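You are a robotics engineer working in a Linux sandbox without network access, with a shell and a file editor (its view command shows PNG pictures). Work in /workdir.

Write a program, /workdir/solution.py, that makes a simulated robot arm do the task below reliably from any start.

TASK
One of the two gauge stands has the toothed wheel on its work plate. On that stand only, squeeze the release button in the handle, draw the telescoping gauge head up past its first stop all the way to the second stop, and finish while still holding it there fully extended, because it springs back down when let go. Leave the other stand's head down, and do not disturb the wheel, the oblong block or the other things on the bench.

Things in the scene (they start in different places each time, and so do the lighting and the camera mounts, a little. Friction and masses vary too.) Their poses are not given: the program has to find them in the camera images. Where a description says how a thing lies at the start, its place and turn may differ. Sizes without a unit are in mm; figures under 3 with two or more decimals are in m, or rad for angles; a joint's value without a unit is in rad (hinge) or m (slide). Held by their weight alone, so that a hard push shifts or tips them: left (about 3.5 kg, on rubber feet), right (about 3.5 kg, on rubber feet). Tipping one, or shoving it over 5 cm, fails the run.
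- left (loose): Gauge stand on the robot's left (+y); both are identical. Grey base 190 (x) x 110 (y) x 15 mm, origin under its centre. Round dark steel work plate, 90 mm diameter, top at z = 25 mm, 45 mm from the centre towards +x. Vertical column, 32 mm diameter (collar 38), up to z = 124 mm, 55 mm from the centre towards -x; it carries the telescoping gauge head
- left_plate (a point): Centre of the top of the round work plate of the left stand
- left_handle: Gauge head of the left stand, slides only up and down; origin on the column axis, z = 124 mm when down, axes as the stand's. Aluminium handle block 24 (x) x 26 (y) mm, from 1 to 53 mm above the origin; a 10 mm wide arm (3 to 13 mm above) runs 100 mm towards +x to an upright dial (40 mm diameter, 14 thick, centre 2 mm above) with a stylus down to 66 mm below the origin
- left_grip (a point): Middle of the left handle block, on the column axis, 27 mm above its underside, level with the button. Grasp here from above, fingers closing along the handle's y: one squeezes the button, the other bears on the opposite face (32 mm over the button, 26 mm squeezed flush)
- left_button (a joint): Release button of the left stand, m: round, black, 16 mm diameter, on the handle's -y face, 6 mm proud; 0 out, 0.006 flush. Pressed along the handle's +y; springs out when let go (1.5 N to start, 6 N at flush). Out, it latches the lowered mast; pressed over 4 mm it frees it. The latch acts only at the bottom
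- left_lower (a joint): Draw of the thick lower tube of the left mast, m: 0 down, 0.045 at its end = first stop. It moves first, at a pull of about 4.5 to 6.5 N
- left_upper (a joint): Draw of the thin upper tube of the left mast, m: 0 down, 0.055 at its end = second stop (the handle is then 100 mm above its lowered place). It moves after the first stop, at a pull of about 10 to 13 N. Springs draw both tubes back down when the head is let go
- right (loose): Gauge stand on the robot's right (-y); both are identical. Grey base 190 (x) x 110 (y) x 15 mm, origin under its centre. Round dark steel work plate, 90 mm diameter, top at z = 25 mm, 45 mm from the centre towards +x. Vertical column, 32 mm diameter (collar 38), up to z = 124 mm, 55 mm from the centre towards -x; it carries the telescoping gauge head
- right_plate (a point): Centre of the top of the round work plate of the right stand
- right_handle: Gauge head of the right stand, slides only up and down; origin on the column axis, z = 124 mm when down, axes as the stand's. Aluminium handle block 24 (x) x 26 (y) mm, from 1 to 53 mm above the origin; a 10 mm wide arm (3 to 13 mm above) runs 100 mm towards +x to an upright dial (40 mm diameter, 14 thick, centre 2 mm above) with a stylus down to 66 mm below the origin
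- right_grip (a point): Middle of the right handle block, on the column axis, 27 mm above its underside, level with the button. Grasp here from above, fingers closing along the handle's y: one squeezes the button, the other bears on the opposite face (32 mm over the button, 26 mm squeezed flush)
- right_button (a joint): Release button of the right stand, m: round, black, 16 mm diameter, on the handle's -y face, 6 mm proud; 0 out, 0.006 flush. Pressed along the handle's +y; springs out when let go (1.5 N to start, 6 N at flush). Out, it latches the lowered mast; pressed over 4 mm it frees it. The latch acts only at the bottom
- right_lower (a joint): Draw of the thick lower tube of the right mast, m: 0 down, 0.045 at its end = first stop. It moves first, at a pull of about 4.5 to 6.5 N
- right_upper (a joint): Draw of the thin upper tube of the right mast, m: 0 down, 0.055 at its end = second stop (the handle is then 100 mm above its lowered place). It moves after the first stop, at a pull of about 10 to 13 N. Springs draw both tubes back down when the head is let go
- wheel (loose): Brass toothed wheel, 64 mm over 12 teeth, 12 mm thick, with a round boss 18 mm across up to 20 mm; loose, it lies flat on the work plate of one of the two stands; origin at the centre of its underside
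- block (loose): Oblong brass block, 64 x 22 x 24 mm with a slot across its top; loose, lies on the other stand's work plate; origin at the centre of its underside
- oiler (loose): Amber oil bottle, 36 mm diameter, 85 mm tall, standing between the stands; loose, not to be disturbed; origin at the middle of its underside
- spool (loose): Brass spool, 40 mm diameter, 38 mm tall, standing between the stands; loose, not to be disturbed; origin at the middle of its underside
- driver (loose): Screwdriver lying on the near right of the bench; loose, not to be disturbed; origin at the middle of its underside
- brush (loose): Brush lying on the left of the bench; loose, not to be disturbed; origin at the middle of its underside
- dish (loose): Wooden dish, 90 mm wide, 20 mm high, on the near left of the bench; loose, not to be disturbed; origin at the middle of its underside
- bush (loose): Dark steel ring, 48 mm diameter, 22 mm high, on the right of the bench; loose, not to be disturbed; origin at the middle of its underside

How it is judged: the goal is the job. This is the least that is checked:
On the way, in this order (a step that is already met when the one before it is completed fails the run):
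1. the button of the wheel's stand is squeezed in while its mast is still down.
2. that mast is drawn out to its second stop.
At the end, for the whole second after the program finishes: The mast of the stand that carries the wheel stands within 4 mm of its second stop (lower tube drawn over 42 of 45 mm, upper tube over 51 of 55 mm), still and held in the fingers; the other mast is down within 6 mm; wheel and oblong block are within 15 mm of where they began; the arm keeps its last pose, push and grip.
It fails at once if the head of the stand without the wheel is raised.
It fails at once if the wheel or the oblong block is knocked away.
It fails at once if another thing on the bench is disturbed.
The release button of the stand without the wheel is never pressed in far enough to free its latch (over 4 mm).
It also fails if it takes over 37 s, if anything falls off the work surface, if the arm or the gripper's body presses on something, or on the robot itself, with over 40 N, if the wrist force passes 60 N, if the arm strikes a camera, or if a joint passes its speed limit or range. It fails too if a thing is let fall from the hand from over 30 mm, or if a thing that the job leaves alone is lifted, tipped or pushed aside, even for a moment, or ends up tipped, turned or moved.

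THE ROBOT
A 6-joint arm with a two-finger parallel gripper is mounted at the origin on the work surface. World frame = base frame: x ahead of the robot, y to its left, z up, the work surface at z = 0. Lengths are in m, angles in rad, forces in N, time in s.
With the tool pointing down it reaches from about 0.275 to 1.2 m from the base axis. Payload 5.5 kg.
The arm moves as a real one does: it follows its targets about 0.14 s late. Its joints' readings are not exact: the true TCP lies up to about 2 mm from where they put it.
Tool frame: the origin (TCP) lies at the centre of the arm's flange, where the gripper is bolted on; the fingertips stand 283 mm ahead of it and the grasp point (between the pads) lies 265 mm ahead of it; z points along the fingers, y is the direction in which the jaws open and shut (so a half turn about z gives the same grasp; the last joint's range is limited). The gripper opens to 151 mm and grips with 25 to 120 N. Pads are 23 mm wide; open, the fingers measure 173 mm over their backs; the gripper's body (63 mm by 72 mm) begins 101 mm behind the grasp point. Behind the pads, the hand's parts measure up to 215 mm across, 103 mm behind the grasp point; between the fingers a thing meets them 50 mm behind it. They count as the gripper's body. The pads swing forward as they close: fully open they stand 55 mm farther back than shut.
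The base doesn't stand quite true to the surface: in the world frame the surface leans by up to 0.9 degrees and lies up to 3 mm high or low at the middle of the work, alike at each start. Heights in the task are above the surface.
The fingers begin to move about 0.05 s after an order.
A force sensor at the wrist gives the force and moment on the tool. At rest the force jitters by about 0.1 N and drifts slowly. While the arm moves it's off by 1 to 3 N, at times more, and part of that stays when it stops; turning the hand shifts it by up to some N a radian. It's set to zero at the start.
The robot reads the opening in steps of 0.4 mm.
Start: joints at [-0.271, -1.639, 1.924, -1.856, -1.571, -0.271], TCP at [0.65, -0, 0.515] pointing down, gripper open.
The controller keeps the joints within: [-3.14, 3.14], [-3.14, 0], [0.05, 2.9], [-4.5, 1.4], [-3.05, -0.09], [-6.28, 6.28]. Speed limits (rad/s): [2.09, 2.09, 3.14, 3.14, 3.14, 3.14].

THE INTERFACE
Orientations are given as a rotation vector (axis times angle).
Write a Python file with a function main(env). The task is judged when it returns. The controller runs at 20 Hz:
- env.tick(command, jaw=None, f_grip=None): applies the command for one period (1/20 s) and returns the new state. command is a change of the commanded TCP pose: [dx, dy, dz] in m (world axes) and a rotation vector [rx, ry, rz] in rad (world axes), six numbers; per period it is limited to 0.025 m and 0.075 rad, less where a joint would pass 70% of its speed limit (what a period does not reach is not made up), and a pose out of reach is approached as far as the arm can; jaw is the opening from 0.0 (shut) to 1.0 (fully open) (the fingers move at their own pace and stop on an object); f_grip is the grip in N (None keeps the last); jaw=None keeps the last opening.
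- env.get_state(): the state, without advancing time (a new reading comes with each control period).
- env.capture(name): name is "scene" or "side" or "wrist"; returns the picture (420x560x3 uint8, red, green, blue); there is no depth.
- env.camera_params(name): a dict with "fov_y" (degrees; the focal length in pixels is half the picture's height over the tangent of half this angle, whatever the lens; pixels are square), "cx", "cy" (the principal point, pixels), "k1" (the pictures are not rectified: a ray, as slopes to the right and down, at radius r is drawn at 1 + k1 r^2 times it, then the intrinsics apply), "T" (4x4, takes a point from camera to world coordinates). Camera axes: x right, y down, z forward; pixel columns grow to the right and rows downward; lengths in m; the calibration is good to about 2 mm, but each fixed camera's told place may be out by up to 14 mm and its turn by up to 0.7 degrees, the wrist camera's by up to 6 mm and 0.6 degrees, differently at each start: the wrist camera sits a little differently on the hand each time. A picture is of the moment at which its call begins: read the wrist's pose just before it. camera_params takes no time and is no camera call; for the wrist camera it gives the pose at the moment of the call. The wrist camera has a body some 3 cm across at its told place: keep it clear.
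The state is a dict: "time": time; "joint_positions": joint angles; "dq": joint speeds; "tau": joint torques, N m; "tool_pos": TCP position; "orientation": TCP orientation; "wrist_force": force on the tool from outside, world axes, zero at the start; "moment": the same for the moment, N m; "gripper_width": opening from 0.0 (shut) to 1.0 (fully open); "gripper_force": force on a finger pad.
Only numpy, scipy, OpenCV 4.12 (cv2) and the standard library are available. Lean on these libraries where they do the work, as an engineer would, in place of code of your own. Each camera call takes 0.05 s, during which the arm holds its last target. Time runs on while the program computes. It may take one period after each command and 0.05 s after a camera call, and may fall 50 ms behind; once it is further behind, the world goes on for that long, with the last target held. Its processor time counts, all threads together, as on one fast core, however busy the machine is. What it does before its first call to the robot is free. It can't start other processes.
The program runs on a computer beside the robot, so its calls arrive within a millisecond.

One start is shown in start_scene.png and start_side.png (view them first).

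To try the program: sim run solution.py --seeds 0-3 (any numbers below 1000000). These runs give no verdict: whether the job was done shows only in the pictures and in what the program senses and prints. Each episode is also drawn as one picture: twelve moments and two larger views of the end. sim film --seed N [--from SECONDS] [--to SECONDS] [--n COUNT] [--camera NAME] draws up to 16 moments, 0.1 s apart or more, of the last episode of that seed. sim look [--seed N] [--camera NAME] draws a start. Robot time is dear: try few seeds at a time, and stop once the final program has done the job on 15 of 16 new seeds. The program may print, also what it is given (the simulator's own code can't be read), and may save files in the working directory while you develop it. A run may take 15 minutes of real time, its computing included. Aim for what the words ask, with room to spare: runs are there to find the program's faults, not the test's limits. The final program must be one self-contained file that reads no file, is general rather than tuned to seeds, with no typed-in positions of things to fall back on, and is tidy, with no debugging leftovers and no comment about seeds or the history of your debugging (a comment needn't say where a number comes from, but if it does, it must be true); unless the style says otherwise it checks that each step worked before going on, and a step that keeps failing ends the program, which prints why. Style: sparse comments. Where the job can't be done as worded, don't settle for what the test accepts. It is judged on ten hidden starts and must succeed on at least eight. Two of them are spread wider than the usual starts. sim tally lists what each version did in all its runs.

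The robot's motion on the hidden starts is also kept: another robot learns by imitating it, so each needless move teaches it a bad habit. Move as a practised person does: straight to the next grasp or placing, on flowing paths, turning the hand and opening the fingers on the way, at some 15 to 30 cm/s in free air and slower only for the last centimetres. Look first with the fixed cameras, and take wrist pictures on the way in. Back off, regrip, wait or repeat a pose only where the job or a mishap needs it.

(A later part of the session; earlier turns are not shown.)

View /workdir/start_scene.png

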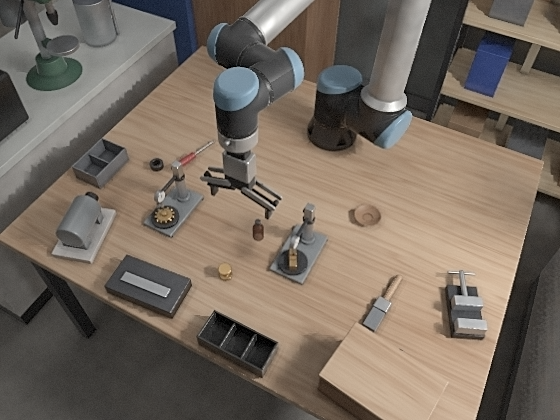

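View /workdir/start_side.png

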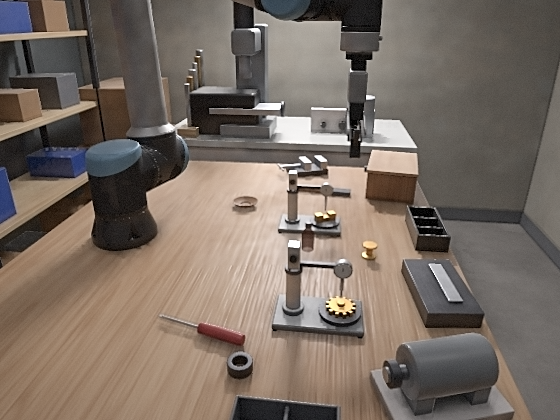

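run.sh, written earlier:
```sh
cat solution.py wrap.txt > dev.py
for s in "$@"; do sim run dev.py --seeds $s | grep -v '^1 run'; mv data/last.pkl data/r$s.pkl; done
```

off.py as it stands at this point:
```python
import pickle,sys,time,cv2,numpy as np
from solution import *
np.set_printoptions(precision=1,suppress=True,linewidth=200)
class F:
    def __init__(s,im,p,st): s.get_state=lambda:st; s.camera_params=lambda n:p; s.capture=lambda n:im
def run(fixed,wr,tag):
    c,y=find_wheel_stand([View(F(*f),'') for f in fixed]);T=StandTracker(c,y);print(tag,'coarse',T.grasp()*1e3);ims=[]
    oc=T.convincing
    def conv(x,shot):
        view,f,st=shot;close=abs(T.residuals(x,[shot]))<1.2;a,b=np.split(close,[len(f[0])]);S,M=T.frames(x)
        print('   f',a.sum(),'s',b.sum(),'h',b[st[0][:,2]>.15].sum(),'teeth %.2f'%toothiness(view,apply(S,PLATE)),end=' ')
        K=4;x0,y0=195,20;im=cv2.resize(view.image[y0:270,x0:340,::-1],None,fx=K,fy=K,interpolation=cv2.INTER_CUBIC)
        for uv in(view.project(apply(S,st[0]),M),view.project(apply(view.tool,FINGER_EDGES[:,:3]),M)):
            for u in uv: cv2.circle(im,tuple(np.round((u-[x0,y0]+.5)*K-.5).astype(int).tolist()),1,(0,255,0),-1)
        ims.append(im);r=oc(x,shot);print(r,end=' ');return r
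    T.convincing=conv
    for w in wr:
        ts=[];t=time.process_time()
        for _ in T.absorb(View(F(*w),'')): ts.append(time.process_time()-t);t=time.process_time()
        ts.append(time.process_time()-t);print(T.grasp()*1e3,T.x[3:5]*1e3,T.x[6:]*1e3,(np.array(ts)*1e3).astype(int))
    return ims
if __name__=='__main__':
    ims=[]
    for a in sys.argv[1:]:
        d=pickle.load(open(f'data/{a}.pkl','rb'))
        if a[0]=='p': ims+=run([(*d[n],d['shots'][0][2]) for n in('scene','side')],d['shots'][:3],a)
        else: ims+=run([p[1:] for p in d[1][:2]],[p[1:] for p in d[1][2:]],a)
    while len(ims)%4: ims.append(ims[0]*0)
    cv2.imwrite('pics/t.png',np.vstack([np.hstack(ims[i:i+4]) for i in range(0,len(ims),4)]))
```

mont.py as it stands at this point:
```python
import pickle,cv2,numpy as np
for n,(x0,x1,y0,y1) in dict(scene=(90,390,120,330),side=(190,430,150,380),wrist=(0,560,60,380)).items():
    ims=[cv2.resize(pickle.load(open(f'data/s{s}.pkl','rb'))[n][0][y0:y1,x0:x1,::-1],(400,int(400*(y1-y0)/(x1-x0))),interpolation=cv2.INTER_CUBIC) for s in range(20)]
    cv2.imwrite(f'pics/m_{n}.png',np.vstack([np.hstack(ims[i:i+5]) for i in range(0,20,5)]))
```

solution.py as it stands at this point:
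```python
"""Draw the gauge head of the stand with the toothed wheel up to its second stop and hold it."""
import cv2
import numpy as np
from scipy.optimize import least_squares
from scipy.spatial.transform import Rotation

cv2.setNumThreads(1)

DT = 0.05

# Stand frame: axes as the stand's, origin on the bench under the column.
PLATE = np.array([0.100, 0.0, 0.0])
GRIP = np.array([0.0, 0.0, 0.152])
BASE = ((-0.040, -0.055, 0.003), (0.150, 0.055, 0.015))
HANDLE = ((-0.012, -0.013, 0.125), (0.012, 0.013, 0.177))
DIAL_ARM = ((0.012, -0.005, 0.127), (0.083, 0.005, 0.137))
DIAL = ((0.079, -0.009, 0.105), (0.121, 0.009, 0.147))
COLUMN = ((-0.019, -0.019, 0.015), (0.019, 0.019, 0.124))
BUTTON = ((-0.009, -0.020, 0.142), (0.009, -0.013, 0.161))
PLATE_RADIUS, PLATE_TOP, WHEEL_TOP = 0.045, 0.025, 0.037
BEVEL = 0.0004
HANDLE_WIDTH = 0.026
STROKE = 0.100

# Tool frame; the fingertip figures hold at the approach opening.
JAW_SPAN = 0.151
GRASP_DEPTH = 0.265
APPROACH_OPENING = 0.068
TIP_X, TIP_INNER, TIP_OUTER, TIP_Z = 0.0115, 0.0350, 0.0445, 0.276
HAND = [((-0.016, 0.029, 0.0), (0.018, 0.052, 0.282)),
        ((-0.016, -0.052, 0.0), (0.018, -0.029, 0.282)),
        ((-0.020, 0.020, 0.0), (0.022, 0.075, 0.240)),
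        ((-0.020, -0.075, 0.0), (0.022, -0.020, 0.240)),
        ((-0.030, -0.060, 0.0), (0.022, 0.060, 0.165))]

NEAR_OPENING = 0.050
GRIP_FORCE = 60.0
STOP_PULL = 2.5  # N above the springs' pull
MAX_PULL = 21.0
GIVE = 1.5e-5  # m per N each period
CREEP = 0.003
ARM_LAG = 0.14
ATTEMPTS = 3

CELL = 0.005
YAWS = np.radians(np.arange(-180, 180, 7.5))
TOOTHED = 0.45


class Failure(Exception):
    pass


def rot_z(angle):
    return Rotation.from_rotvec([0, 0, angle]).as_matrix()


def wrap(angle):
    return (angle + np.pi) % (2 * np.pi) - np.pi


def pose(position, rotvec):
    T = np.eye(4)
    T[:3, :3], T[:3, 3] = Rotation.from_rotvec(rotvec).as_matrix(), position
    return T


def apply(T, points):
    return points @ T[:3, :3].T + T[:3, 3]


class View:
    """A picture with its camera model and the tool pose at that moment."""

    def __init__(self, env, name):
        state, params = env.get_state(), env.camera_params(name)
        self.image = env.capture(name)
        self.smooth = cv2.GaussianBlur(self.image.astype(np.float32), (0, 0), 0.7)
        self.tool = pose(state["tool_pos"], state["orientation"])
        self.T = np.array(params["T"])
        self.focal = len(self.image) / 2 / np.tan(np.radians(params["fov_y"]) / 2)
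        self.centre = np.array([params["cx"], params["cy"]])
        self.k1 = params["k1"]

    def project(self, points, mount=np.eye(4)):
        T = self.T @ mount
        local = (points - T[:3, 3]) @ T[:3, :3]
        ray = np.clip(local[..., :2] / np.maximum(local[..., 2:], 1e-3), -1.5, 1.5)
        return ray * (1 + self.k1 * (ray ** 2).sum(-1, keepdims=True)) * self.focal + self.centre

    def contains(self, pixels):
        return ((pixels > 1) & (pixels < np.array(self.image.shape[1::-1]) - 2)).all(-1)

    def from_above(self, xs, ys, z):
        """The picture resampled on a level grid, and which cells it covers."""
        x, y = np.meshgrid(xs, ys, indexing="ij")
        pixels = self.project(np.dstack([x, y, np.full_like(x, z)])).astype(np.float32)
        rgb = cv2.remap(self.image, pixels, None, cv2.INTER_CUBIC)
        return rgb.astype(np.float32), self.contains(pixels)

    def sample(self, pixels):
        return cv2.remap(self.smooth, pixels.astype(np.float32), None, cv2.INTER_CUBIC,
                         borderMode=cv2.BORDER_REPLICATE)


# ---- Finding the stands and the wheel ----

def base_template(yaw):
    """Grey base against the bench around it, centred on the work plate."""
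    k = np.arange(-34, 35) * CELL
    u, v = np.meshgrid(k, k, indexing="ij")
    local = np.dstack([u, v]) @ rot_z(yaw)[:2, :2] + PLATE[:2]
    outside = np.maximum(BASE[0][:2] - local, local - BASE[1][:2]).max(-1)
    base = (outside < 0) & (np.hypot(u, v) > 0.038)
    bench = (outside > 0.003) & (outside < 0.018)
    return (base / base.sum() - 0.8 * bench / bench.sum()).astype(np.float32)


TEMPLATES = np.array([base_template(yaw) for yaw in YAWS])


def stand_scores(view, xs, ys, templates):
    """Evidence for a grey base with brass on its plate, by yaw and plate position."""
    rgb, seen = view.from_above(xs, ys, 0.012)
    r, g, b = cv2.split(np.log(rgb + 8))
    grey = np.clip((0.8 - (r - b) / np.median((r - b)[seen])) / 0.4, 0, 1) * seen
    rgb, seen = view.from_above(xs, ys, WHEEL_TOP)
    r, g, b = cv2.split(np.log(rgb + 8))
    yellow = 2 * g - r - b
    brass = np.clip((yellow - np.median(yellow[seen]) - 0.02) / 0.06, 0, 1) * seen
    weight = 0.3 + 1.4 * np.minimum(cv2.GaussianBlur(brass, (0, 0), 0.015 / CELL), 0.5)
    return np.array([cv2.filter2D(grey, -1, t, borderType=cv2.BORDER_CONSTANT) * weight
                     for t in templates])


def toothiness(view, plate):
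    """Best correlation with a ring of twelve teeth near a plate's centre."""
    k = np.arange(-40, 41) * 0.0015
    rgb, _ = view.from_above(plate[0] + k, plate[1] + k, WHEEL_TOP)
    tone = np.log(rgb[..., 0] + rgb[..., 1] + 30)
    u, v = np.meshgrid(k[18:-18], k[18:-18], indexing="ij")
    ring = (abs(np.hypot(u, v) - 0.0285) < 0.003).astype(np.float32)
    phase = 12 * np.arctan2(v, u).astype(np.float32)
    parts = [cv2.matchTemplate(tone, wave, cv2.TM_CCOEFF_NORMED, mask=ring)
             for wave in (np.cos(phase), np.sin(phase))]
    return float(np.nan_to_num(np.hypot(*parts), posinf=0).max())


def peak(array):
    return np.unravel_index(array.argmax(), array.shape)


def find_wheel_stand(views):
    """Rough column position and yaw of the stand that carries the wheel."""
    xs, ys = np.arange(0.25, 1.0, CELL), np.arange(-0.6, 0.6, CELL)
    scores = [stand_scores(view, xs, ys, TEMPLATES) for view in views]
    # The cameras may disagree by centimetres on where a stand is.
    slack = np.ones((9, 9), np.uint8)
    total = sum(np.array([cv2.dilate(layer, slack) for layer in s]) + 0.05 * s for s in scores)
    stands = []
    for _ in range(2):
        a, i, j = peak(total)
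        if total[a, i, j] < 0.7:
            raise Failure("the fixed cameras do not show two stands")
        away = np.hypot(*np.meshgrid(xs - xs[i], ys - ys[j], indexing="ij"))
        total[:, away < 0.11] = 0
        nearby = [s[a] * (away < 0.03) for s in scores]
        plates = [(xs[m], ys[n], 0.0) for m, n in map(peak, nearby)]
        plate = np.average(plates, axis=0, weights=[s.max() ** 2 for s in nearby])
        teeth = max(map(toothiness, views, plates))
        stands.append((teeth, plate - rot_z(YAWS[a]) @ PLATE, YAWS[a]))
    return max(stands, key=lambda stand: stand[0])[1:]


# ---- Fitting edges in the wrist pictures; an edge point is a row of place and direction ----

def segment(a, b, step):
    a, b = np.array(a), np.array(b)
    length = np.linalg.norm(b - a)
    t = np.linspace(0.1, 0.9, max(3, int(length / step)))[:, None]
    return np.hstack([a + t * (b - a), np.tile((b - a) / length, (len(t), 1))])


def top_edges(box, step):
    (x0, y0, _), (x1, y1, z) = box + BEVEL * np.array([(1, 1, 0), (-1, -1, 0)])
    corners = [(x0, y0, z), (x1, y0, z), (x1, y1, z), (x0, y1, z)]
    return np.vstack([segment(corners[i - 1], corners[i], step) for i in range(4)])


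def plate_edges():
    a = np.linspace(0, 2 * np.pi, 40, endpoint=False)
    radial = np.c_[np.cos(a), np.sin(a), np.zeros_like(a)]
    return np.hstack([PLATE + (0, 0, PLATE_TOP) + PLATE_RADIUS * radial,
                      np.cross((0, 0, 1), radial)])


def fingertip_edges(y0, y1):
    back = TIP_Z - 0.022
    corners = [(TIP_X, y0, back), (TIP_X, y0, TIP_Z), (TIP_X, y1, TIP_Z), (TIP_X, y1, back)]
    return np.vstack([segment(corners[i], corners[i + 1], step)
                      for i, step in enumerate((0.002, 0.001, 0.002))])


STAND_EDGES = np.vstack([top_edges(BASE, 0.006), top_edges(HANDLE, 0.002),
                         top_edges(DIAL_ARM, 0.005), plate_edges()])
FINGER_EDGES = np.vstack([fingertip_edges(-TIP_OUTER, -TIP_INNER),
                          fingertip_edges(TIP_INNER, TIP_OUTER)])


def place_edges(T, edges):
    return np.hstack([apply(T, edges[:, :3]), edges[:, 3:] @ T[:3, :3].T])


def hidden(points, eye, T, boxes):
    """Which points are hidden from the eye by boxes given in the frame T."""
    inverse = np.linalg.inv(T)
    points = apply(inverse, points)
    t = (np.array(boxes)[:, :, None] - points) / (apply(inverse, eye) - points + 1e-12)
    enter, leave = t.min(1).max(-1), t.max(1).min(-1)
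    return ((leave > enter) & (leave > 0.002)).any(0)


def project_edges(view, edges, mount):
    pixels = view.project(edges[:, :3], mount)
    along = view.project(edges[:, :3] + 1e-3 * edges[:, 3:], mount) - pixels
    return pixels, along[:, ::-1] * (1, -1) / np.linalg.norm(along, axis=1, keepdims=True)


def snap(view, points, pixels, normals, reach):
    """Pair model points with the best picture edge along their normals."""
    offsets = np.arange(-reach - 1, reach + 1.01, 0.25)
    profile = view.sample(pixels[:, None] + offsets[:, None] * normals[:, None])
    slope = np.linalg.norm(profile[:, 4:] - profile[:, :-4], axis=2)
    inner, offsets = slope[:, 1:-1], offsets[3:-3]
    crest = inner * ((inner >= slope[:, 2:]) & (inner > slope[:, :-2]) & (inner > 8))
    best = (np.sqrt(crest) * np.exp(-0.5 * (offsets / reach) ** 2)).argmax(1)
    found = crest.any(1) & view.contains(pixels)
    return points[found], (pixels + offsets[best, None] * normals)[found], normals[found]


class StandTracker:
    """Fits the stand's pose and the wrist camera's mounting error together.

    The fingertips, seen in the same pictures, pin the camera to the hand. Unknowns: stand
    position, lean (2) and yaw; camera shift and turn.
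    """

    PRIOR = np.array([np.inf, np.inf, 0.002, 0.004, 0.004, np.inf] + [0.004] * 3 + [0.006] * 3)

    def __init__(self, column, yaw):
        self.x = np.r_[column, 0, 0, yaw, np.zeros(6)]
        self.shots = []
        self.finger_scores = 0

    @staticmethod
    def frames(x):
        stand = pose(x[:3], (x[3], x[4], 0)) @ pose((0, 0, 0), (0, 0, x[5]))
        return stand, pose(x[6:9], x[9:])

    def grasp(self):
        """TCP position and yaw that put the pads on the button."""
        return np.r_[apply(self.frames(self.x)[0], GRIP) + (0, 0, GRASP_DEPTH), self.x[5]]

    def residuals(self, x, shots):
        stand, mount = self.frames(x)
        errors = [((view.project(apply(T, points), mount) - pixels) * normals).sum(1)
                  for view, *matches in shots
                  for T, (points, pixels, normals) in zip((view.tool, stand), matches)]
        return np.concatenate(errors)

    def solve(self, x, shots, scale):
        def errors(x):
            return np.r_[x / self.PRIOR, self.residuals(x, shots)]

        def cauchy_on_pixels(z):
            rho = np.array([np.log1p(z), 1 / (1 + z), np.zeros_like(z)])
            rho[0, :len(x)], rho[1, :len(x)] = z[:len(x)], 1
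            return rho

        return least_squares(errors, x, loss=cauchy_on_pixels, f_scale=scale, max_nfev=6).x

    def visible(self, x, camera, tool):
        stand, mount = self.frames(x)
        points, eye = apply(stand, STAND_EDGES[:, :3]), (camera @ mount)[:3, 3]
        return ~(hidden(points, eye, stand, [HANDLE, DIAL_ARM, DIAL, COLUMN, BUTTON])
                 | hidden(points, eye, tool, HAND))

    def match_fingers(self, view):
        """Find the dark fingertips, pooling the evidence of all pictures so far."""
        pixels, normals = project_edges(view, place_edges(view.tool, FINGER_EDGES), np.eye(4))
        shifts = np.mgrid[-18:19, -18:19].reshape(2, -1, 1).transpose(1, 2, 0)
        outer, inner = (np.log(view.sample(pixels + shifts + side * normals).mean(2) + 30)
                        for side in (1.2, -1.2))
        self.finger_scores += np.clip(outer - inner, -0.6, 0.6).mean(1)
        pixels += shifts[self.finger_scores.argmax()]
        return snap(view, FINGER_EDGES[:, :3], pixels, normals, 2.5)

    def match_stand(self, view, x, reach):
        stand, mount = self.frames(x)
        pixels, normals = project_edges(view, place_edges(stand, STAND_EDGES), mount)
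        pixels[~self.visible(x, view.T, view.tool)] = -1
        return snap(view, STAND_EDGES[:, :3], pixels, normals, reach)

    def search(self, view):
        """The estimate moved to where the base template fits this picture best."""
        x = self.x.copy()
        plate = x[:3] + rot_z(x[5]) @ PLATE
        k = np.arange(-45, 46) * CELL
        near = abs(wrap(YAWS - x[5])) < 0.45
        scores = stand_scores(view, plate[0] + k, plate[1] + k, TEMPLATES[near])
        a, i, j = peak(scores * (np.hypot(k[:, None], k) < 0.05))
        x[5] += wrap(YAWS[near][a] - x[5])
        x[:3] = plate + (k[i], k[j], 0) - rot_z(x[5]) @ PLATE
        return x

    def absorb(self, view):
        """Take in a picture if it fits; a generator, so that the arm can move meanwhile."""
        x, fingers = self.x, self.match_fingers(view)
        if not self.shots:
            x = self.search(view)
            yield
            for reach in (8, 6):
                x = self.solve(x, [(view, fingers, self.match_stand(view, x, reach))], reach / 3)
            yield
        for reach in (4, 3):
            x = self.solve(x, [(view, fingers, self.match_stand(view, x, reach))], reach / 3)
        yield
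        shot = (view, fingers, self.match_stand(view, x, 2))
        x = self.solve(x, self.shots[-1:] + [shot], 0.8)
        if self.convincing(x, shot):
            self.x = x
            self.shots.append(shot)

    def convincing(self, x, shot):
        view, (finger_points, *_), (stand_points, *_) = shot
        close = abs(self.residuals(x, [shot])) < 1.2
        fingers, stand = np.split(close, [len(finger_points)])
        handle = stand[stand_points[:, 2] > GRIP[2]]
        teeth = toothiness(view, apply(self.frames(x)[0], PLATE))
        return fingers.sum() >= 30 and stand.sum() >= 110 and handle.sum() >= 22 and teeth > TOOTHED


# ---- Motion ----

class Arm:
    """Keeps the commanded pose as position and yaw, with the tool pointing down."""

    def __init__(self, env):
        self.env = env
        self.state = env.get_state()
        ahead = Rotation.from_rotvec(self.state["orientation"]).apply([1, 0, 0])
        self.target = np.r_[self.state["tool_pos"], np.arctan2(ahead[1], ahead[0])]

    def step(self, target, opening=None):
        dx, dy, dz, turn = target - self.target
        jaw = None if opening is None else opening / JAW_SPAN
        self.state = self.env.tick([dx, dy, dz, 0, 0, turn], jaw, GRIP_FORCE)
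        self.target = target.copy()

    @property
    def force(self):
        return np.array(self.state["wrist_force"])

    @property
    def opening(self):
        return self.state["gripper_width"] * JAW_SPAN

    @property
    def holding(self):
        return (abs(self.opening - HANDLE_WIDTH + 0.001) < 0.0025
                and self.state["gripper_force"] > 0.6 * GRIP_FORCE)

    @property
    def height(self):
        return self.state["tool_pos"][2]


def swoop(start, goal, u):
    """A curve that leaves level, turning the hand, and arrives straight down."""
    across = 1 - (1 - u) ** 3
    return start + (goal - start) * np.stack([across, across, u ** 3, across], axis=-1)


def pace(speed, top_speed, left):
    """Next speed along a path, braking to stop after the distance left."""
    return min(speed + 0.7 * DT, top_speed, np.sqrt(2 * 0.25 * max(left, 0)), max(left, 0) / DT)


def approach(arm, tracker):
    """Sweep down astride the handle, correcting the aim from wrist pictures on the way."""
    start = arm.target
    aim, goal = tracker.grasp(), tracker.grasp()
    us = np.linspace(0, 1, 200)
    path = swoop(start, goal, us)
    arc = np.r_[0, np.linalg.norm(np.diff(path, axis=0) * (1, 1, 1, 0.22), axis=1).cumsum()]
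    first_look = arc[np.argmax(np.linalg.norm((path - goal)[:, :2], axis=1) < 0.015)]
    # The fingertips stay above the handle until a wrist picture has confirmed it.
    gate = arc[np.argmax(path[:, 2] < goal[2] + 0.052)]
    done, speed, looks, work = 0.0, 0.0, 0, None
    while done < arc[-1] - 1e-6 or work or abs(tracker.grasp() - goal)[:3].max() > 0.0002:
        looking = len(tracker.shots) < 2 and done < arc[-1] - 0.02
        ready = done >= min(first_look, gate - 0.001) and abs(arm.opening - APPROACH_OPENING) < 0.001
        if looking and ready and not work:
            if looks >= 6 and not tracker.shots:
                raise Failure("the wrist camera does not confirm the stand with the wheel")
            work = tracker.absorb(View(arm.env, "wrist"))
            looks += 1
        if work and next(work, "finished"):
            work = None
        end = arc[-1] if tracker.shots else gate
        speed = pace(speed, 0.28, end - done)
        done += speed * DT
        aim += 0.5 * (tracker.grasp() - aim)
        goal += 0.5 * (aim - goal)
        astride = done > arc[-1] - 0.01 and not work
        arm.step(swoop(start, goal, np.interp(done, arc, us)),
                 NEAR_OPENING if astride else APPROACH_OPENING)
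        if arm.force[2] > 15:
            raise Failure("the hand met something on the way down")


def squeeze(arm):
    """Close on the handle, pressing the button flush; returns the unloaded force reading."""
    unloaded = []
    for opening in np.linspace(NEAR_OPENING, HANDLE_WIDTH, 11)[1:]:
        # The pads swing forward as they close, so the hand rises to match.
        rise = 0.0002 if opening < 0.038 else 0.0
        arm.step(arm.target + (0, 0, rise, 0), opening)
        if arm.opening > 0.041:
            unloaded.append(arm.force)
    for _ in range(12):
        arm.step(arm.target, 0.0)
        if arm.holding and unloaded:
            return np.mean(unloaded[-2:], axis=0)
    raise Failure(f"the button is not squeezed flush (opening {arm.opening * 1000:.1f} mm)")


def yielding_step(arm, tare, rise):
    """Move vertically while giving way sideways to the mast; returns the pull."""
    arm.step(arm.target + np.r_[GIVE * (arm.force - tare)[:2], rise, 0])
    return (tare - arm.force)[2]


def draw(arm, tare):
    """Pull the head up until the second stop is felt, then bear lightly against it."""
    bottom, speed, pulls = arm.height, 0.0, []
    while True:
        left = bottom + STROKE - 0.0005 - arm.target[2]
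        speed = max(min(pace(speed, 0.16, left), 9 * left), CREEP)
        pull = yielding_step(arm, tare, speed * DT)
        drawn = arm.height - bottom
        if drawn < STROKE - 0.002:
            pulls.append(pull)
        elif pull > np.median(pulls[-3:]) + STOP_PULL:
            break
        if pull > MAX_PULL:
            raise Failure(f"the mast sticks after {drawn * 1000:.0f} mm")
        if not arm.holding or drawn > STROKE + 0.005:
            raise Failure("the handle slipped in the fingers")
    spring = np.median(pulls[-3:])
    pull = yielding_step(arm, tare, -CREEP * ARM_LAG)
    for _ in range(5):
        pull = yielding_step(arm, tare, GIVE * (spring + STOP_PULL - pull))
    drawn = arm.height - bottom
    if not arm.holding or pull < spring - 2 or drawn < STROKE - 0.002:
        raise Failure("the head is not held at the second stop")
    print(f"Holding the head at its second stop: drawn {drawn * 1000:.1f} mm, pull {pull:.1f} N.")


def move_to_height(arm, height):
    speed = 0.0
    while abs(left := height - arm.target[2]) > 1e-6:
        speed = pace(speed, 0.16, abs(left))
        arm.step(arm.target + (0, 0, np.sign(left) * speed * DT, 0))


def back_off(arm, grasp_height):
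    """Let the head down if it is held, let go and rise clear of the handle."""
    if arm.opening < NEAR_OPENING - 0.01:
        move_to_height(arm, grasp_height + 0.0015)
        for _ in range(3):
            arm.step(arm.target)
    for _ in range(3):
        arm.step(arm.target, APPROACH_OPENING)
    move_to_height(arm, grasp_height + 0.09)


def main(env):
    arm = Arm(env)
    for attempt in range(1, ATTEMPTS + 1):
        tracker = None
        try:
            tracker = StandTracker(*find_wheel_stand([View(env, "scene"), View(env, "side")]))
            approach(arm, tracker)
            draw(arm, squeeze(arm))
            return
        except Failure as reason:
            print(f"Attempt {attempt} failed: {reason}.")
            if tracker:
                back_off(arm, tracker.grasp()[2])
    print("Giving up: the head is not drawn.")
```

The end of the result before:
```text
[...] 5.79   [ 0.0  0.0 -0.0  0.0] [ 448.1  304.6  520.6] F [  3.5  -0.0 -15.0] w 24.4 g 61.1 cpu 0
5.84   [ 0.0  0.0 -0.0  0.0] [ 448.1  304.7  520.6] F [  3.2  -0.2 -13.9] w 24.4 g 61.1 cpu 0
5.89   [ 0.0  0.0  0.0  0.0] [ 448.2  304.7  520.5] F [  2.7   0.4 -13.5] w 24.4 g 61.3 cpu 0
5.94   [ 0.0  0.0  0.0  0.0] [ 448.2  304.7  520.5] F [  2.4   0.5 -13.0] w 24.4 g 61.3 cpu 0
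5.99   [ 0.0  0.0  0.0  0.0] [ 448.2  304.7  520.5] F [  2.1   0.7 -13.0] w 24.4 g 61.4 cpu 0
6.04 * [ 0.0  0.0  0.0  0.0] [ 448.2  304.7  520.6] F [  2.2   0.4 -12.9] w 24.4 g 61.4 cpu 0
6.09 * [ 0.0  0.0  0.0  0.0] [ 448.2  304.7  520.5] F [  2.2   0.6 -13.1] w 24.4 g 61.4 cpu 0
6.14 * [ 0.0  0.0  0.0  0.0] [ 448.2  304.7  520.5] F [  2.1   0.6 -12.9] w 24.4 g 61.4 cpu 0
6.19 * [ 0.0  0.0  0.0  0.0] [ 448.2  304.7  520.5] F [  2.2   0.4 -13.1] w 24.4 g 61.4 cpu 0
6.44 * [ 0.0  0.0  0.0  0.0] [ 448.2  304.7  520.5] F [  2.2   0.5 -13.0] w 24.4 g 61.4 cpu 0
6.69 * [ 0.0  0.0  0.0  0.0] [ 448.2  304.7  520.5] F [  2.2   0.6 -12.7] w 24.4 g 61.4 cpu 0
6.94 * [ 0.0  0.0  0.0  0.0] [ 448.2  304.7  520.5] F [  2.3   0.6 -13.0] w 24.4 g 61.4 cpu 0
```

```bash
cd /workdir; python3 - <<'E'
s=open('solution.py').read()
def rep(a,b):
    global s
    assert a in s,a
    s=s.replace(a,b)
a=s.index("        if self.convincing(x, shot):");b=s.index("# ---- Motion")
s=s[:a]+'''        on_fingers, on_stand, on_handle, teeth = self.support(x, shot)
        if on_stand >= 90 and teeth > TOOTHED:
            self.x = x
            if on_fingers >= 30 and on_handle >= 22:
                self.shots.append(shot)

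    def support(self, x, shot):
        """Edge points that fit on the fingers, the stand and its handle; and the wheel's score."""
        view, (finger_points, *_), (stand_points, *_) = shot
        fingers, stand = np.split(abs(self.residuals(x, [shot])) < 1.2, [len(finger_points)])
        handle = stand[stand_points[:, 2] > GRIP[2]]
        teeth = toothiness(view, apply(self.frames(x)[0], PLATE))
        return fingers.sum(), stand.sum(), handle.sum(), teeth


'''+s[b:]
a=s.index("    first_look = arc");b=s.index("        speed = pace(speed, 0.28")
s=s[:a]+'''    off_axis, above = np.linalg.norm((path - goal)[:, :2], axis=1), path[:, 2] - goal[2]
    # The fingertips stay above the handle until the aim is confirmed and corrected.
    gate = arc[np.argmax(above < 0.052)]
    looks = [min(arc[np.argmax(off_axis < d)], gate - 0.001) for d in (0.07, 0.015, 0.002)]
    done, speed, spare_looks, work = 0.0, 0.0, 3, None
    while done < arc[-1] - 1e-6 or work or abs(tracker.grasp() - goal)[:3].max() > 0.0002:
        if not (looks or work or tracker.shots):
            if not spare_looks:
                raise Failure("the wrist camera does not confirm the stand with the wheel")
            looks, spare_looks = [done], spare_looks - 1
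        if looks and done >= looks[0] and not work and abs(arm.opening - APPROACH_OPENING) < 0.001:
            work = tracker.absorb(View(arm.env, "wrist"))
            looks = [place for place in looks if place > done]
        if work and next(work, "finished"):
            work = None
        aimed = tracker.shots and np.linalg.norm((tracker.grasp() - goal)[:2]) < 0.006
        end = arc[-1] if aimed else gate
'''+s[b:]
a=s.index("    unloaded = []");b=s.index("    for _ in range(12)")
s=s[:a]+'''    start, side = arm.target, rot_z(arm.target[3])[:, 1]
    unloaded, shift = [], 0.0
    for opening in np.linspace(NEAR_OPENING, HANDLE_WIDTH, 11)[1:]:
        # The pads swing forward as they close, so the hand rises to match.
        rise = 0.1 * max(TOUCH_OPENING - opening, 0)
        arm.step(start + np.r_[shift * side[:2], rise, 0], opening)
        if arm.opening > TOUCH_OPENING and arm.pad_force < 0.3:
            unloaded.append(arm.force)
        elif 0.030 < arm.opening < TOUCH_OPENING - 0.001:
            # The button's spring tells how far it is in, hence how far off centre the hand is.
            pressed = (2 * arm.pad_force - BUTTON_PRELOAD) / BUTTON_RATE
            off_centre = max(pressed, -0.0005) - (TOUCH_OPENING - arm.opening) / 2
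            shift = np.clip((arm.position - start[:3]) @ side - off_centre, -0.003, 0.003)
'''+s[b:]
rep("STROKE = 0.100\n","STROKE = 0.100\nBUTTON_PRELOAD, BUTTON_RATE = 1.5, 750.0\n")
rep("GRIP_FORCE = 60.0\n","TOUCH_OPENING = 0.038  # where a centred hand first meets the button\nGRIP_FORCE = 60.0\n")
rep('''        return (abs(self.opening - HANDLE_WIDTH + 0.001) < 0.0025
                and self.state["gripper_force"] > 0.6 * GRIP_FORCE)''','''        flush = -0.004 < self.opening - HANDLE_WIDTH < 0.001
        return flush and self.pad_force > 0.6 * GRIP_FORCE''')
rep('''    def height(self):
        return self.state["tool_pos"][2]''','''    def pad_force(self):
        return self.state["gripper_force"]

    @property
    def position(self):
        return np.array(self.state["tool_pos"])''')
rep("arm.height","arm.position[2]")
rep("bottom + STROKE - 0.0005 - arm","bottom + STROKE + SAG - arm")
rep("ARM_LAG = 0.14\n","SAG = 0.0008  # allowance for the arm and fingers giving under the pull\n")
rep("-CREEP * ARM_LAG","-2 * CREEP * DT")
rep("if drawn < STROKE - 0.002:\n            pulls","if drawn < STROKE - 0.001:\n            pulls")
open('solution.py','w').write(s)
s=open('off.py').read().replace("T.convincing","T.support").replace("print(r,end=' ');","")
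open('off.py','w').write(s)
E
cat > summ.py <<'E'
import pickle,sys,numpy as np
from scipy.spatial.transform import Rotation as R
np.set_printoptions(precision=1,suppress=True,linewidth=200,floatmode='fixed',sign=' ')
for a in sys.argv[1:]:
    log,pics,n=pickle.load(open(f'data/r{a}.pkl','rb'));S=[l[3] for l in log]
    M=R.from_rotvec(S[-1]['orientation']).as_matrix()*[1,-1,-1]
    w=np.array([s['gripper_width']*151 for s in S]);F=np.array([s['wrist_force'] for s in S])@M;P=np.array([s['tool_pos'] for s in S])@M*1e3
    i=np.argmax(w<44);g=np.argmax([s['gripper_force']>40 for s in S]);F-=F[i]
    v=np.linalg.norm(np.diff(P,axis=0),axis=1)/np.diff([s['time'] for s in S]);k=np.argmax(P[:,2]<P[i,2]+20)
    print(a,'T %.1f'%S[n-1]['time'],'pics',len(pics),'vmin %d'%v[8:k].min(),'shift %.1f'%(P[g,1]-P[i,1]),'Fgrip',F[g],'maxlat',abs(F[i:,:2]).max(0),'peakpull %.1f'%-F[i:,2].min(),'end',F[-1],'moved',P[-1]-P[g],'w %.1f'%w[-1],'cpu %d'%(1e3*max(l[4] for l in log[1:])))
E
bash run.sh 1 2 7 8; python3 summ.py 1 2 7 8; python3 off.py r1 r2 r7 r8
```

View /workdir/pics/t.png

```text
seed 1: ran (7.74 s, 0.19 s of it while the program computed)
  peaks (forces smoothed over 0.04 s; joint_speed as a share of its limit): {'wrist_N': 16.35, 'joint_speed': 0.18}
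  printed:
    Holding the head at its second stop: drawn 100.8 mm, pull 13.6 N.
seed 1 drawn, picture: /workdir/pics/film_29_1.png
seed 2: ran (7.77 s, 0.22 s of it while the program computed)
  peaks (forces smoothed over 0.04 s; joint_speed as a share of its limit): {'wrist_N': 14.78, 'joint_speed': 0.23}
  printed:
    Holding the head at its second stop: drawn 100.7 mm, pull 12.9 N.
seed 2 drawn, picture: /workdir/pics/film_30_2.png
seed 7: ran (7.33 s, 0.18 s of it while the program computed)
  peaks (forces smoothed over 0.04 s; joint_speed as a share of its limit): {'wrist_N': 15.8, 'joint_speed': 0.29}
  printed:
    Holding the head at its second stop: drawn 100.8 mm, pull 13.5 N.
seed 7 drawn, picture: /workdir/pics/film_31_7.png
seed 8: ran (7.6 s, 0.2 s of it while the program computed)
  peaks (forces smoothed over 0.04 s; joint_speed as a share of its limit): {'wrist_N': 15.47, 'joint_speed': 0.22}
  printed:
    Holding the head at its second stop: drawn 100.8 mm, pull 13.5 N.
seed 8 drawn, picture: /workdir/pics/film_32_8.png
1 T 5.4 pics 5 vmin 95 shift 0.2 Fgrip [-2.8 -3.8  5.5] maxlat [ 5.6  7.1] peakpull 16.1 end [  0.6  -0.4 -13.3] moved [  1.1  -1.1 100.8] w 24.4 cpu 24
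2 T 5.5 pics 5 vmin 91 shift 1.4 Fgrip [-3.9 -3.7  5.4] maxlat [ 4.9  4.6] peakpull 15.2 end [  0.5  -0.1 -12.7] moved [   0.7    0.2  100.7] w 24.4 cpu 24
7 T 5.0 pics 5 vmin 68 shift 0.1 Fgrip [-2.6 -5.7  6.4] maxlat [ 6.0  5.7] peakpull 16.1 end [  0.4   0.6 -13.0] moved [   0.9    0.1  100.8] w 24.4 cpu 22
8 T 5.3 pics 5 vmin 79 shift 0.5 Fgrip [-3.3 -2.5  5.0] maxlat [ 6.4  6.1] peakpull 15.6 end [  0.9  -0.3 -13.2] moved [  0.9  -0.4 100.8] w 24.4 cpu 26
r1 coarse [459.3 289.2 417.  785.4]
   f 42 s 145 h 44 teeth 0.73 [443.5 307.6 414.9 716.7] [-0.6 -3.9] [ 4.1 -5.1 -4.2 -3.9 -4.3 -0.9] [15 19 16 21]
   f 51 s 156 h 25 teeth 0.64 [446.4 306.  418.5 725. ] [-3.5 -8.1] [ 2.7 -4.1 -4.8  0.6  1.6  1.9] [30 23]
   f 51 s 180 h 40 teeth 0.70 [446.4 304.3 417.7 726.7] [ 0.9 -2.7] [ 2.6 -5.4 -4.9 -4.9  1.9  1.8] [27 24]
r2 coarse [ 392.8 -208.   417.  -916.3]
   f 49 s 124 h 17 teeth 0.72 [ 379.7 -217.4  417.1 -969.6] [ 0.2 -1.5] [-1.3 -5.1 -0.9  0.3  0.1  0.3] [17 18 16 17]
   f 51 s 168 h 25 teeth 0.76 [ 381.4 -217.   415.2 -977.8] [-3.1 -1.4] [-0.9 -6.1 -3.9 -4.2 -2.8 -0.5] [15 18 17 19]
   f 52 s 188 h 45 teeth 0.79 [ 382.5 -217.2  416.1 -977.6] [-3.6 -4.6] [-0.4 -5.3 -4.  -0.2 -4.8 -2.4] [26 22]
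r7 coarse [ 546.7  193.3  417.  -523.6]
   f 57 s 130 h 0 teeth 0.71 [ 563.9  179.1  416.5 -517.8] [-0.2  0.6] [ 1.4 -1.9 -1.9  2.3 -1.7  1.5] [16 17 16 18]
   f 61 s 184 h 44 teeth 0.79 [ 563.8  179.   416.5 -520.6] [-0.5  1.1] [ 1.2 -1.8 -2.7  2.5 -1.6  3. ] [15 19 17 19]
   f 57 s 186 h 41 teeth 0.76 [ 563.2  178.9  415.4 -521.1] [-2.   1.1] [ 1.1 -2.1 -2.3  1.1 -0.5  4.1] [26 24]
r8 coarse [ 530.7 -274.1  417.  -261.8]
   f 57 s 126 h 0 teeth 0.64 [ 520.  -267.5  415.7 -262.6] [ 0.3 -1.2] [ 0.9 -3.2 -1.4 -0.8  1.  -1.6] [17 19 18 19]
   f 57 s 164 h 29 teeth 0.77 [ 521.9 -266.5  415.2 -272.7] [ 0.4 -0.1] [ 1.  -2.7 -1.7  1.7  0.4 -2.1] [17 19 18 20]
   f 56 s 183 h 42 teeth 0.76 [ 522.2 -266.2  414.8 -272. ] [ 1.  -3.1] [ 1.3 -2.8 -1.8  1.4 -0.7 -3.9] [28 23]
```

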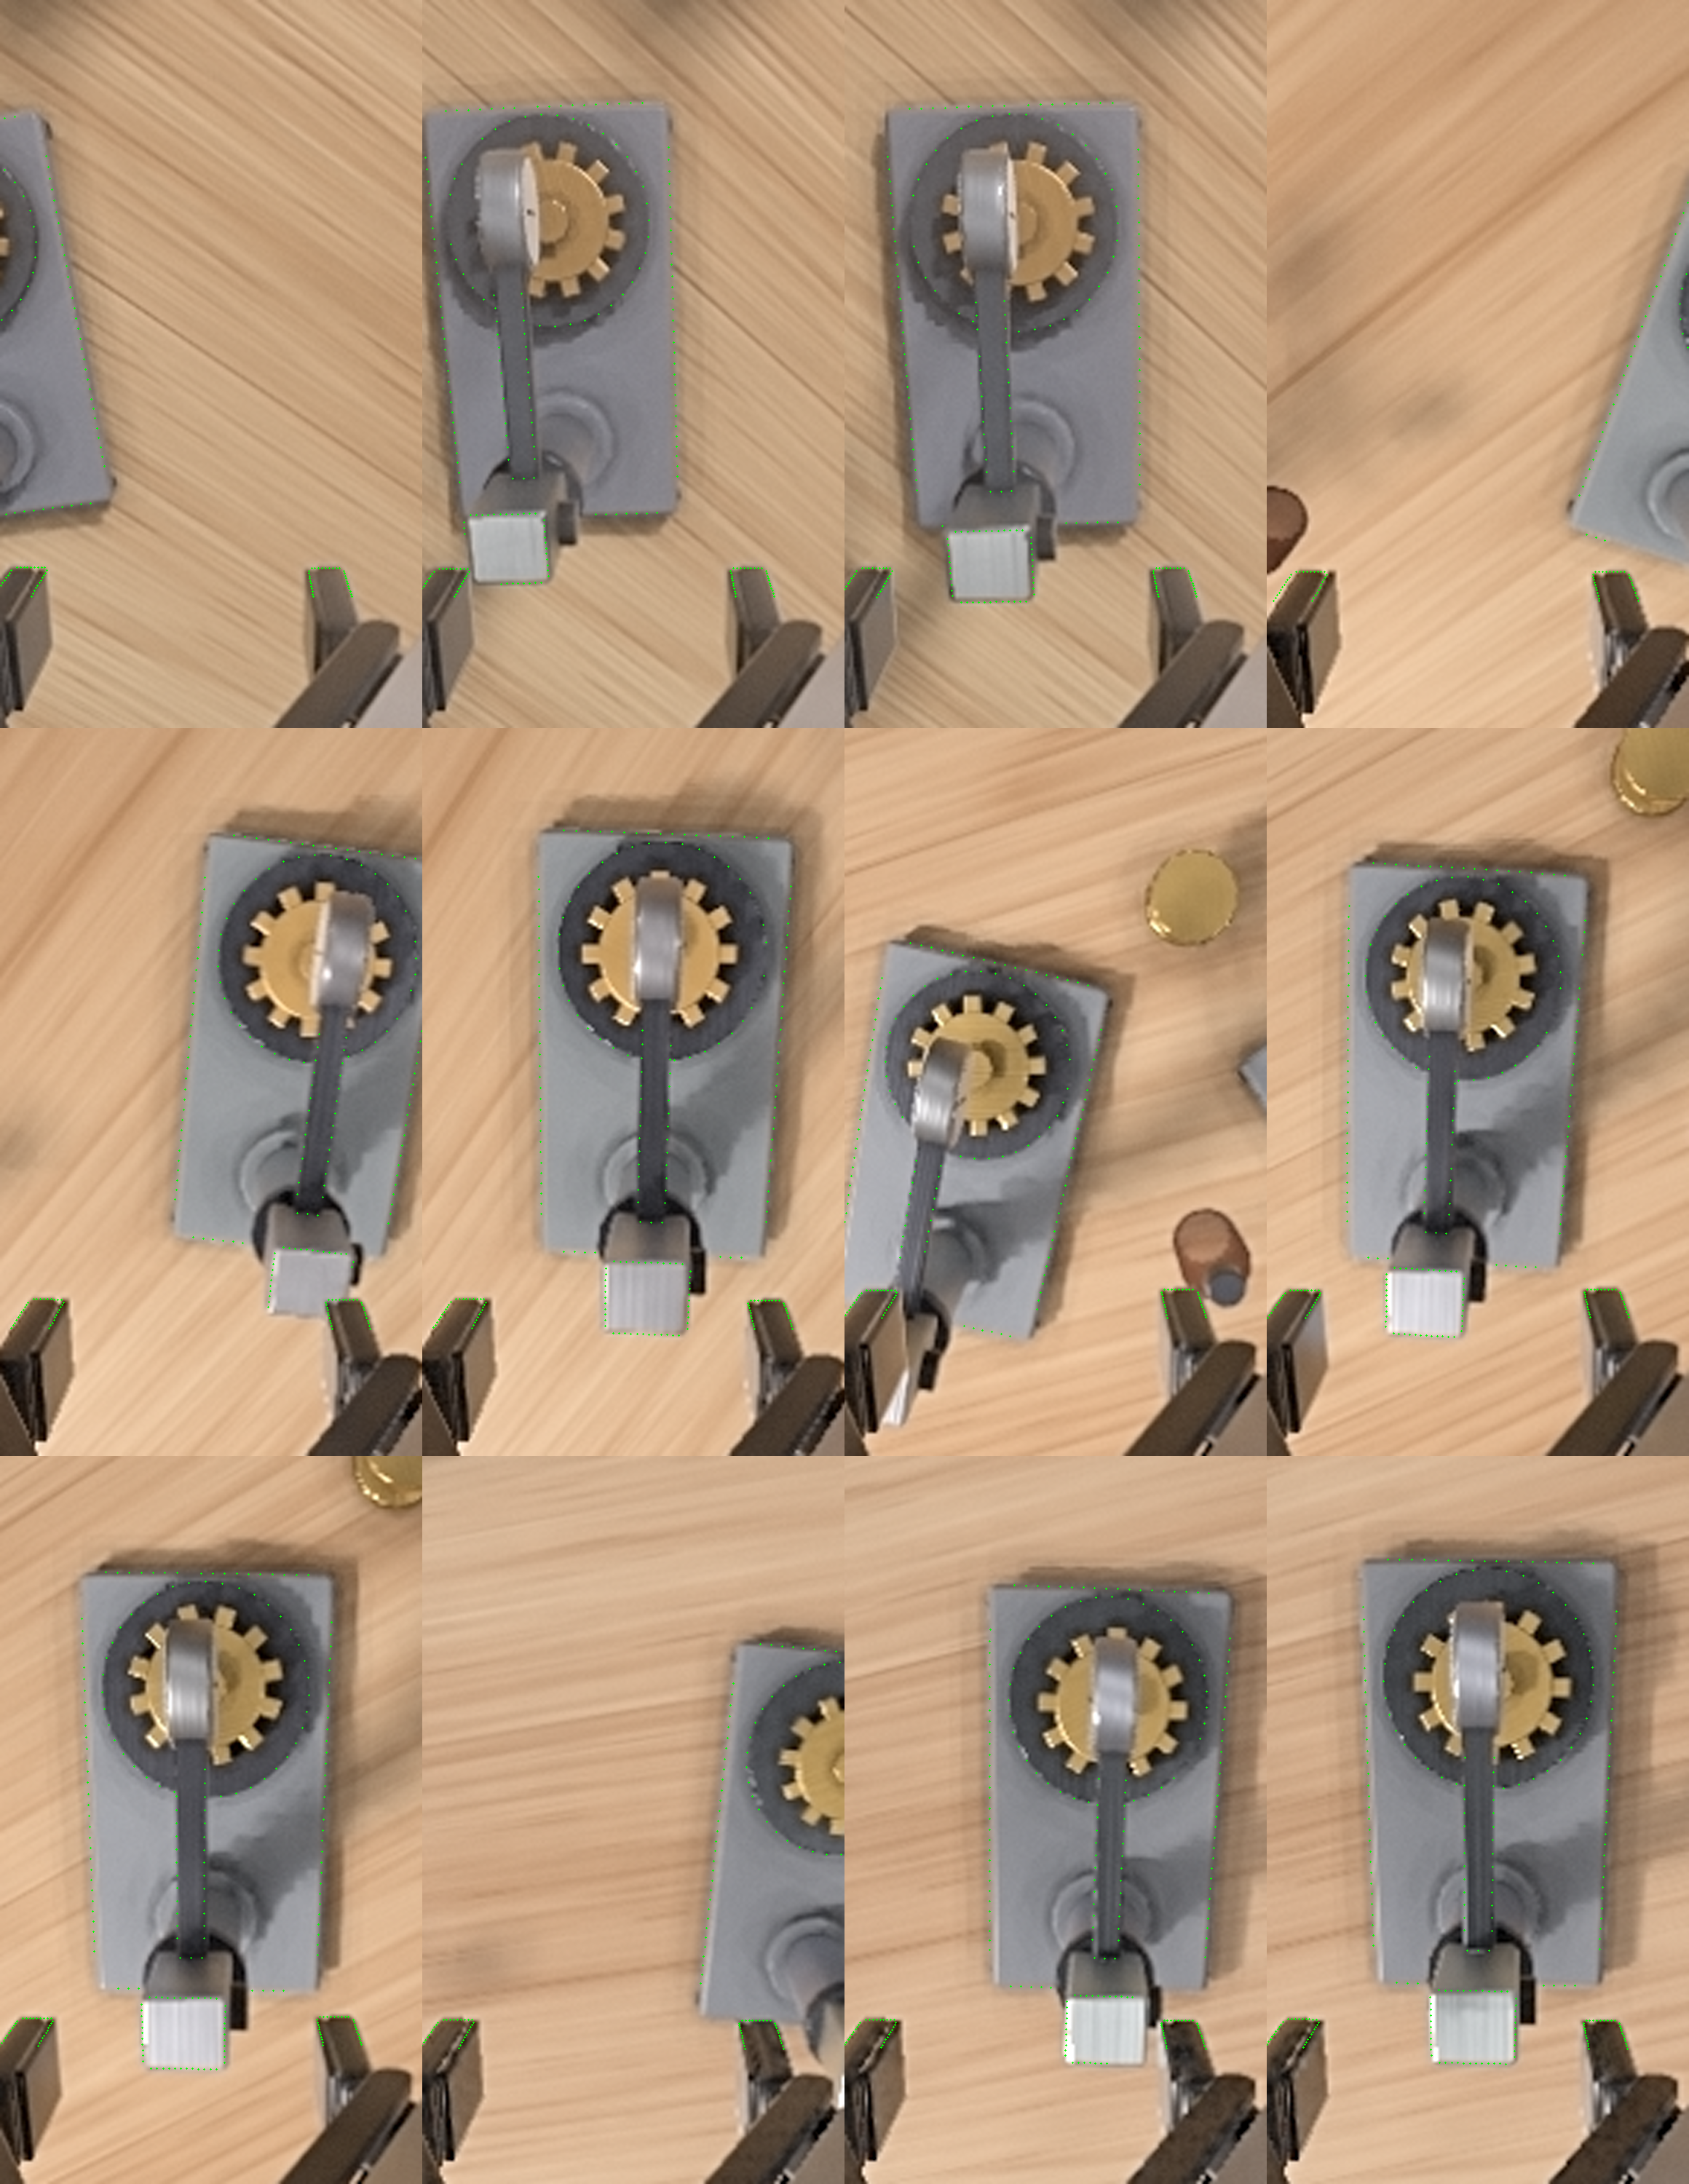

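```bash
cd /workdir; python3 - <<'E'
s=open('solution.py').read()
def rep(a,b):
    global s
    assert a in s,a
    s=s.replace(a,b)
rep("TOUCH_OPENING = 0.038  # where a centred hand first meets the button","TOUCH_OPENING = 0.037  # reading at which a centred hand meets the button")
rep('''    for _ in range(2):
        a, i, j = peak(total)
        if total[a, i, j] < 0.7:
            raise Failure("the fixed cameras do not show two stands")
''','''    for _ in range(4):
        a, i, j = peak(total)
        likeness = total[a, i, j]
        if likeness < 0.4:
            break
''')
rep('''        stands.append((teeth, plate - rot_z(YAWS[a]) @ PLATE, YAWS[a]))
''','''        if teeth > 0.35:
            stands.append((teeth + 0.1 * likeness, plate - rot_z(YAWS[a]) @ PLATE, YAWS[a]))
    if not stands:
        raise Failure("the fixed cameras show no stand with a toothed wheel")
''')
rep("TOOTHED = 0.45\n","");rep("teeth > TOOTHED","teeth > 0.45")
rep('''        dx, dy, dz, turn = target - self.target
''','''        move = target - self.target
        move /= max(1, np.linalg.norm(move[:3]) / 0.024, abs(move[3]) / 0.07)
''')
rep("[dx, dy, dz, 0, 0, turn]","[*move[:3], 0, 0, move[3]]")
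rep("self.target = target.copy()","self.target = self.target + move")
rep('''0.0, 0.0, 3, None
''','''0.0, 0.0, 3, None
    deadline = arm.state["time"] + 8
''')
rep('''on the way down")
''','''on the way down")
        if arm.state["time"] > deadline:
            raise Failure("the hand did not get to the handle in time")
''')
open('solution.py','w').write(s)
E
cat > t2.py <<'E'
from off import *
import solution
src=open('solution.py').read().replace("        if teeth > 0.35:","        print('(%.2f %.2f)'%(likeness,teeth),end='')\n        if teeth > 0.35:");g={};exec(src,g)
for s in range(20):
    d=pickle.load(open(f'data/s{s}.pkl','rb'));V=[View(F(*d[n],d['state']),'') for n in('scene','side')]
    c,y=g['find_wheel_stand'](V);print(s,c*1e3,round(np.degrees(y)),end=' ')
    # hide the wheel's stand from the camera that can lose it
    k=0 if c[1]<0 else 1;u=V[k].project(c+rot_z(y)@[.055,0,.02]);im=V[k].image.copy();cv2.circle(im,(int(u[0]),int(u[1])),45,(70,68,66),-1);V[k].image=im
    c2,y2=find_wheel_stand(V);print('hidden:',(c2-c)*1e3,round(np.degrees(y2-y)))
E
python3 t2.py
cat solution.py > dev.py; cat >> dev.py <<'E'
_draw=draw;_n=[0]
def draw(a,t):
    global MAX_PULL
    _n[0]+=1; MAX_PULL=10.5 if _n[0]==1 else 21.
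    _draw(a,t)
E
cat wrap.txt >> dev.py; sim run dev.py --seeds 3; mv data/last.pkl data/r3.pkl; python3 summ.py 3
```

```text
(1.54 0.32)(1.53 0.77)(0.63 0.28)(0.55 0.26)0 [521. -85.   0.] 30 hidden: [13.6  1.2  0. ] 0
(1.40 0.85)(1.29 0.22)(0.56 0.23)(0.48 0.15)1 [459.3 289.2   0. ] 45 hidden: [ 0.2 10.1  0. ] 0
(1.59 0.24)(1.32 0.73)(0.61 0.21)(0.53 0.26)2 [ 392.8 -208.     0. ] -53 hidden: [ 2.  -3.6  0. ] 0
(1.66 0.22)(1.34 0.65)(0.56 0.19)(0.55 0.27)3 [ 397.1 -184.1    0. ] -38 hidden: [-0.4 -0.6  0. ] 0
(1.72 0.81)(1.58 0.23)(0.44 0.24)(0.43 0.33)4 [531.4 172.1   0. ] 0 hidden: [-7.1 -1.9  0. ] 0
(1.73 0.24)(1.59 0.73)(0.45 0.24)(0.45 0.24)5 [ 478.2 -121.     0. ] -7 hidden: [-2.5 14.3  0. ] 0
(1.70 0.29)(1.66 0.78)(0.52 0.19)(0.52 0.14)6 [ 542.5 -117.5    0. ] 0 hidden: [-0.8 15.2  0. ] -7
(1.60 0.24)(1.38 0.81)(0.55 0.19)(0.54 0.21)7 [546.7 193.3   0. ] -30 hidden: [-2.5 -3.7  0. ] 0
(1.52 0.22)(1.51 0.79)(0.82 0.23)(0.77 0.21)8 [ 530.7 -274.1    0. ] -15 hidden: [-11.2  -0.8   0. ] 0
(1.75 0.30)(1.59 0.76)(0.44 0.21)(0.42 0.19)9 [433.1 -98.5   0. ] 7 hidden: [-1.9 -4.9  0. ] 0
(1.62 0.84)(1.56 0.26)(0.58 0.32)(0.46 0.25)10 [529.2 318.3   0. ] -30 hidden: [ 4.7 -8.7  0. ] 0
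(1.70 0.30)(1.58 0.78)(0.44 0.18)(0.42 0.21)11 [372.8 338.5   0. ] -7 hidden: [ -2.4 -15.6   0. ] 0
(1.74 0.82)(1.13 0.20)(0.60 0.28)(0.55 0.37)12 [488.9 282.2   0. ] 0 hidden: [11.9 -2.1  0. ] 0
(1.75 0.79)(1.68 0.27)(0.63 0.28)(0.52 0.18)13 [533.4 220.    0. ] -15 hidden: [ 0.6 -4.5  0. ] 0
(1.65 0.83)(1.44 0.21)(0.66 0.23)(0.57 0.15)14 [476.2 273.5   0. ] 15 hidden: [ 2.7 15.5  0. ] 0
(1.72 0.84)(1.70 0.26)(0.68 0.22)(0.59 0.21)15 [507.6 359.    0. ] -22 hidden: [0.1 4.2 0. ] 0
(1.63 0.79)(1.58 0.21)(0.84 0.18)(0.70 0.12)16 [434.2 311.4   0. ] 15 hidden: [ 4.1 12.7  0. ] 0
(1.74 0.81)(1.45 0.22)(0.69 0.29)(0.52 0.23)17 [562.1 255.9   0. ] -7 hidden: [9.4 2.1 0. ] 0
(1.54 0.82)(1.44 0.24)(0.64 0.30)(0.53 0.18)18 [573.3 253.2   0. ] -38 hidden: [  5.8 -13.6   0. ] 8
(1.58 0.72)(1.54 0.22)(0.61 0.19)(0.53 0.24)19 [396.1 169.    0. ] -15 hidden: [-8.2  1.8  0. ] 0
seed 3: ran (12.6 s, 0.45 s of it while the program computed)
  peaks (forces smoothed over 0.04 s; joint_speed as a share of its limit): {'wrist_N': 16.2, 'joint_speed': 0.23}
  printed:
    Attempt 1 failed: the mast sticks after 51 mm.
    Holding the head at its second stop: drawn 100.9 mm, pull 14.0 N.
seed 3 drawn, picture: /workdir/pics/film_33_3.png
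1 run
3 T 10.3 pics 9 vmin 7 shift 0.9 Fgrip [-3.9  1.2  6.4] maxlat [ 6.4  4.4] peakpull 16.5 end [  0.1   0.2 -13.5] moved [   1.2    0.3  101.5] w 24.4 cpu 27
```

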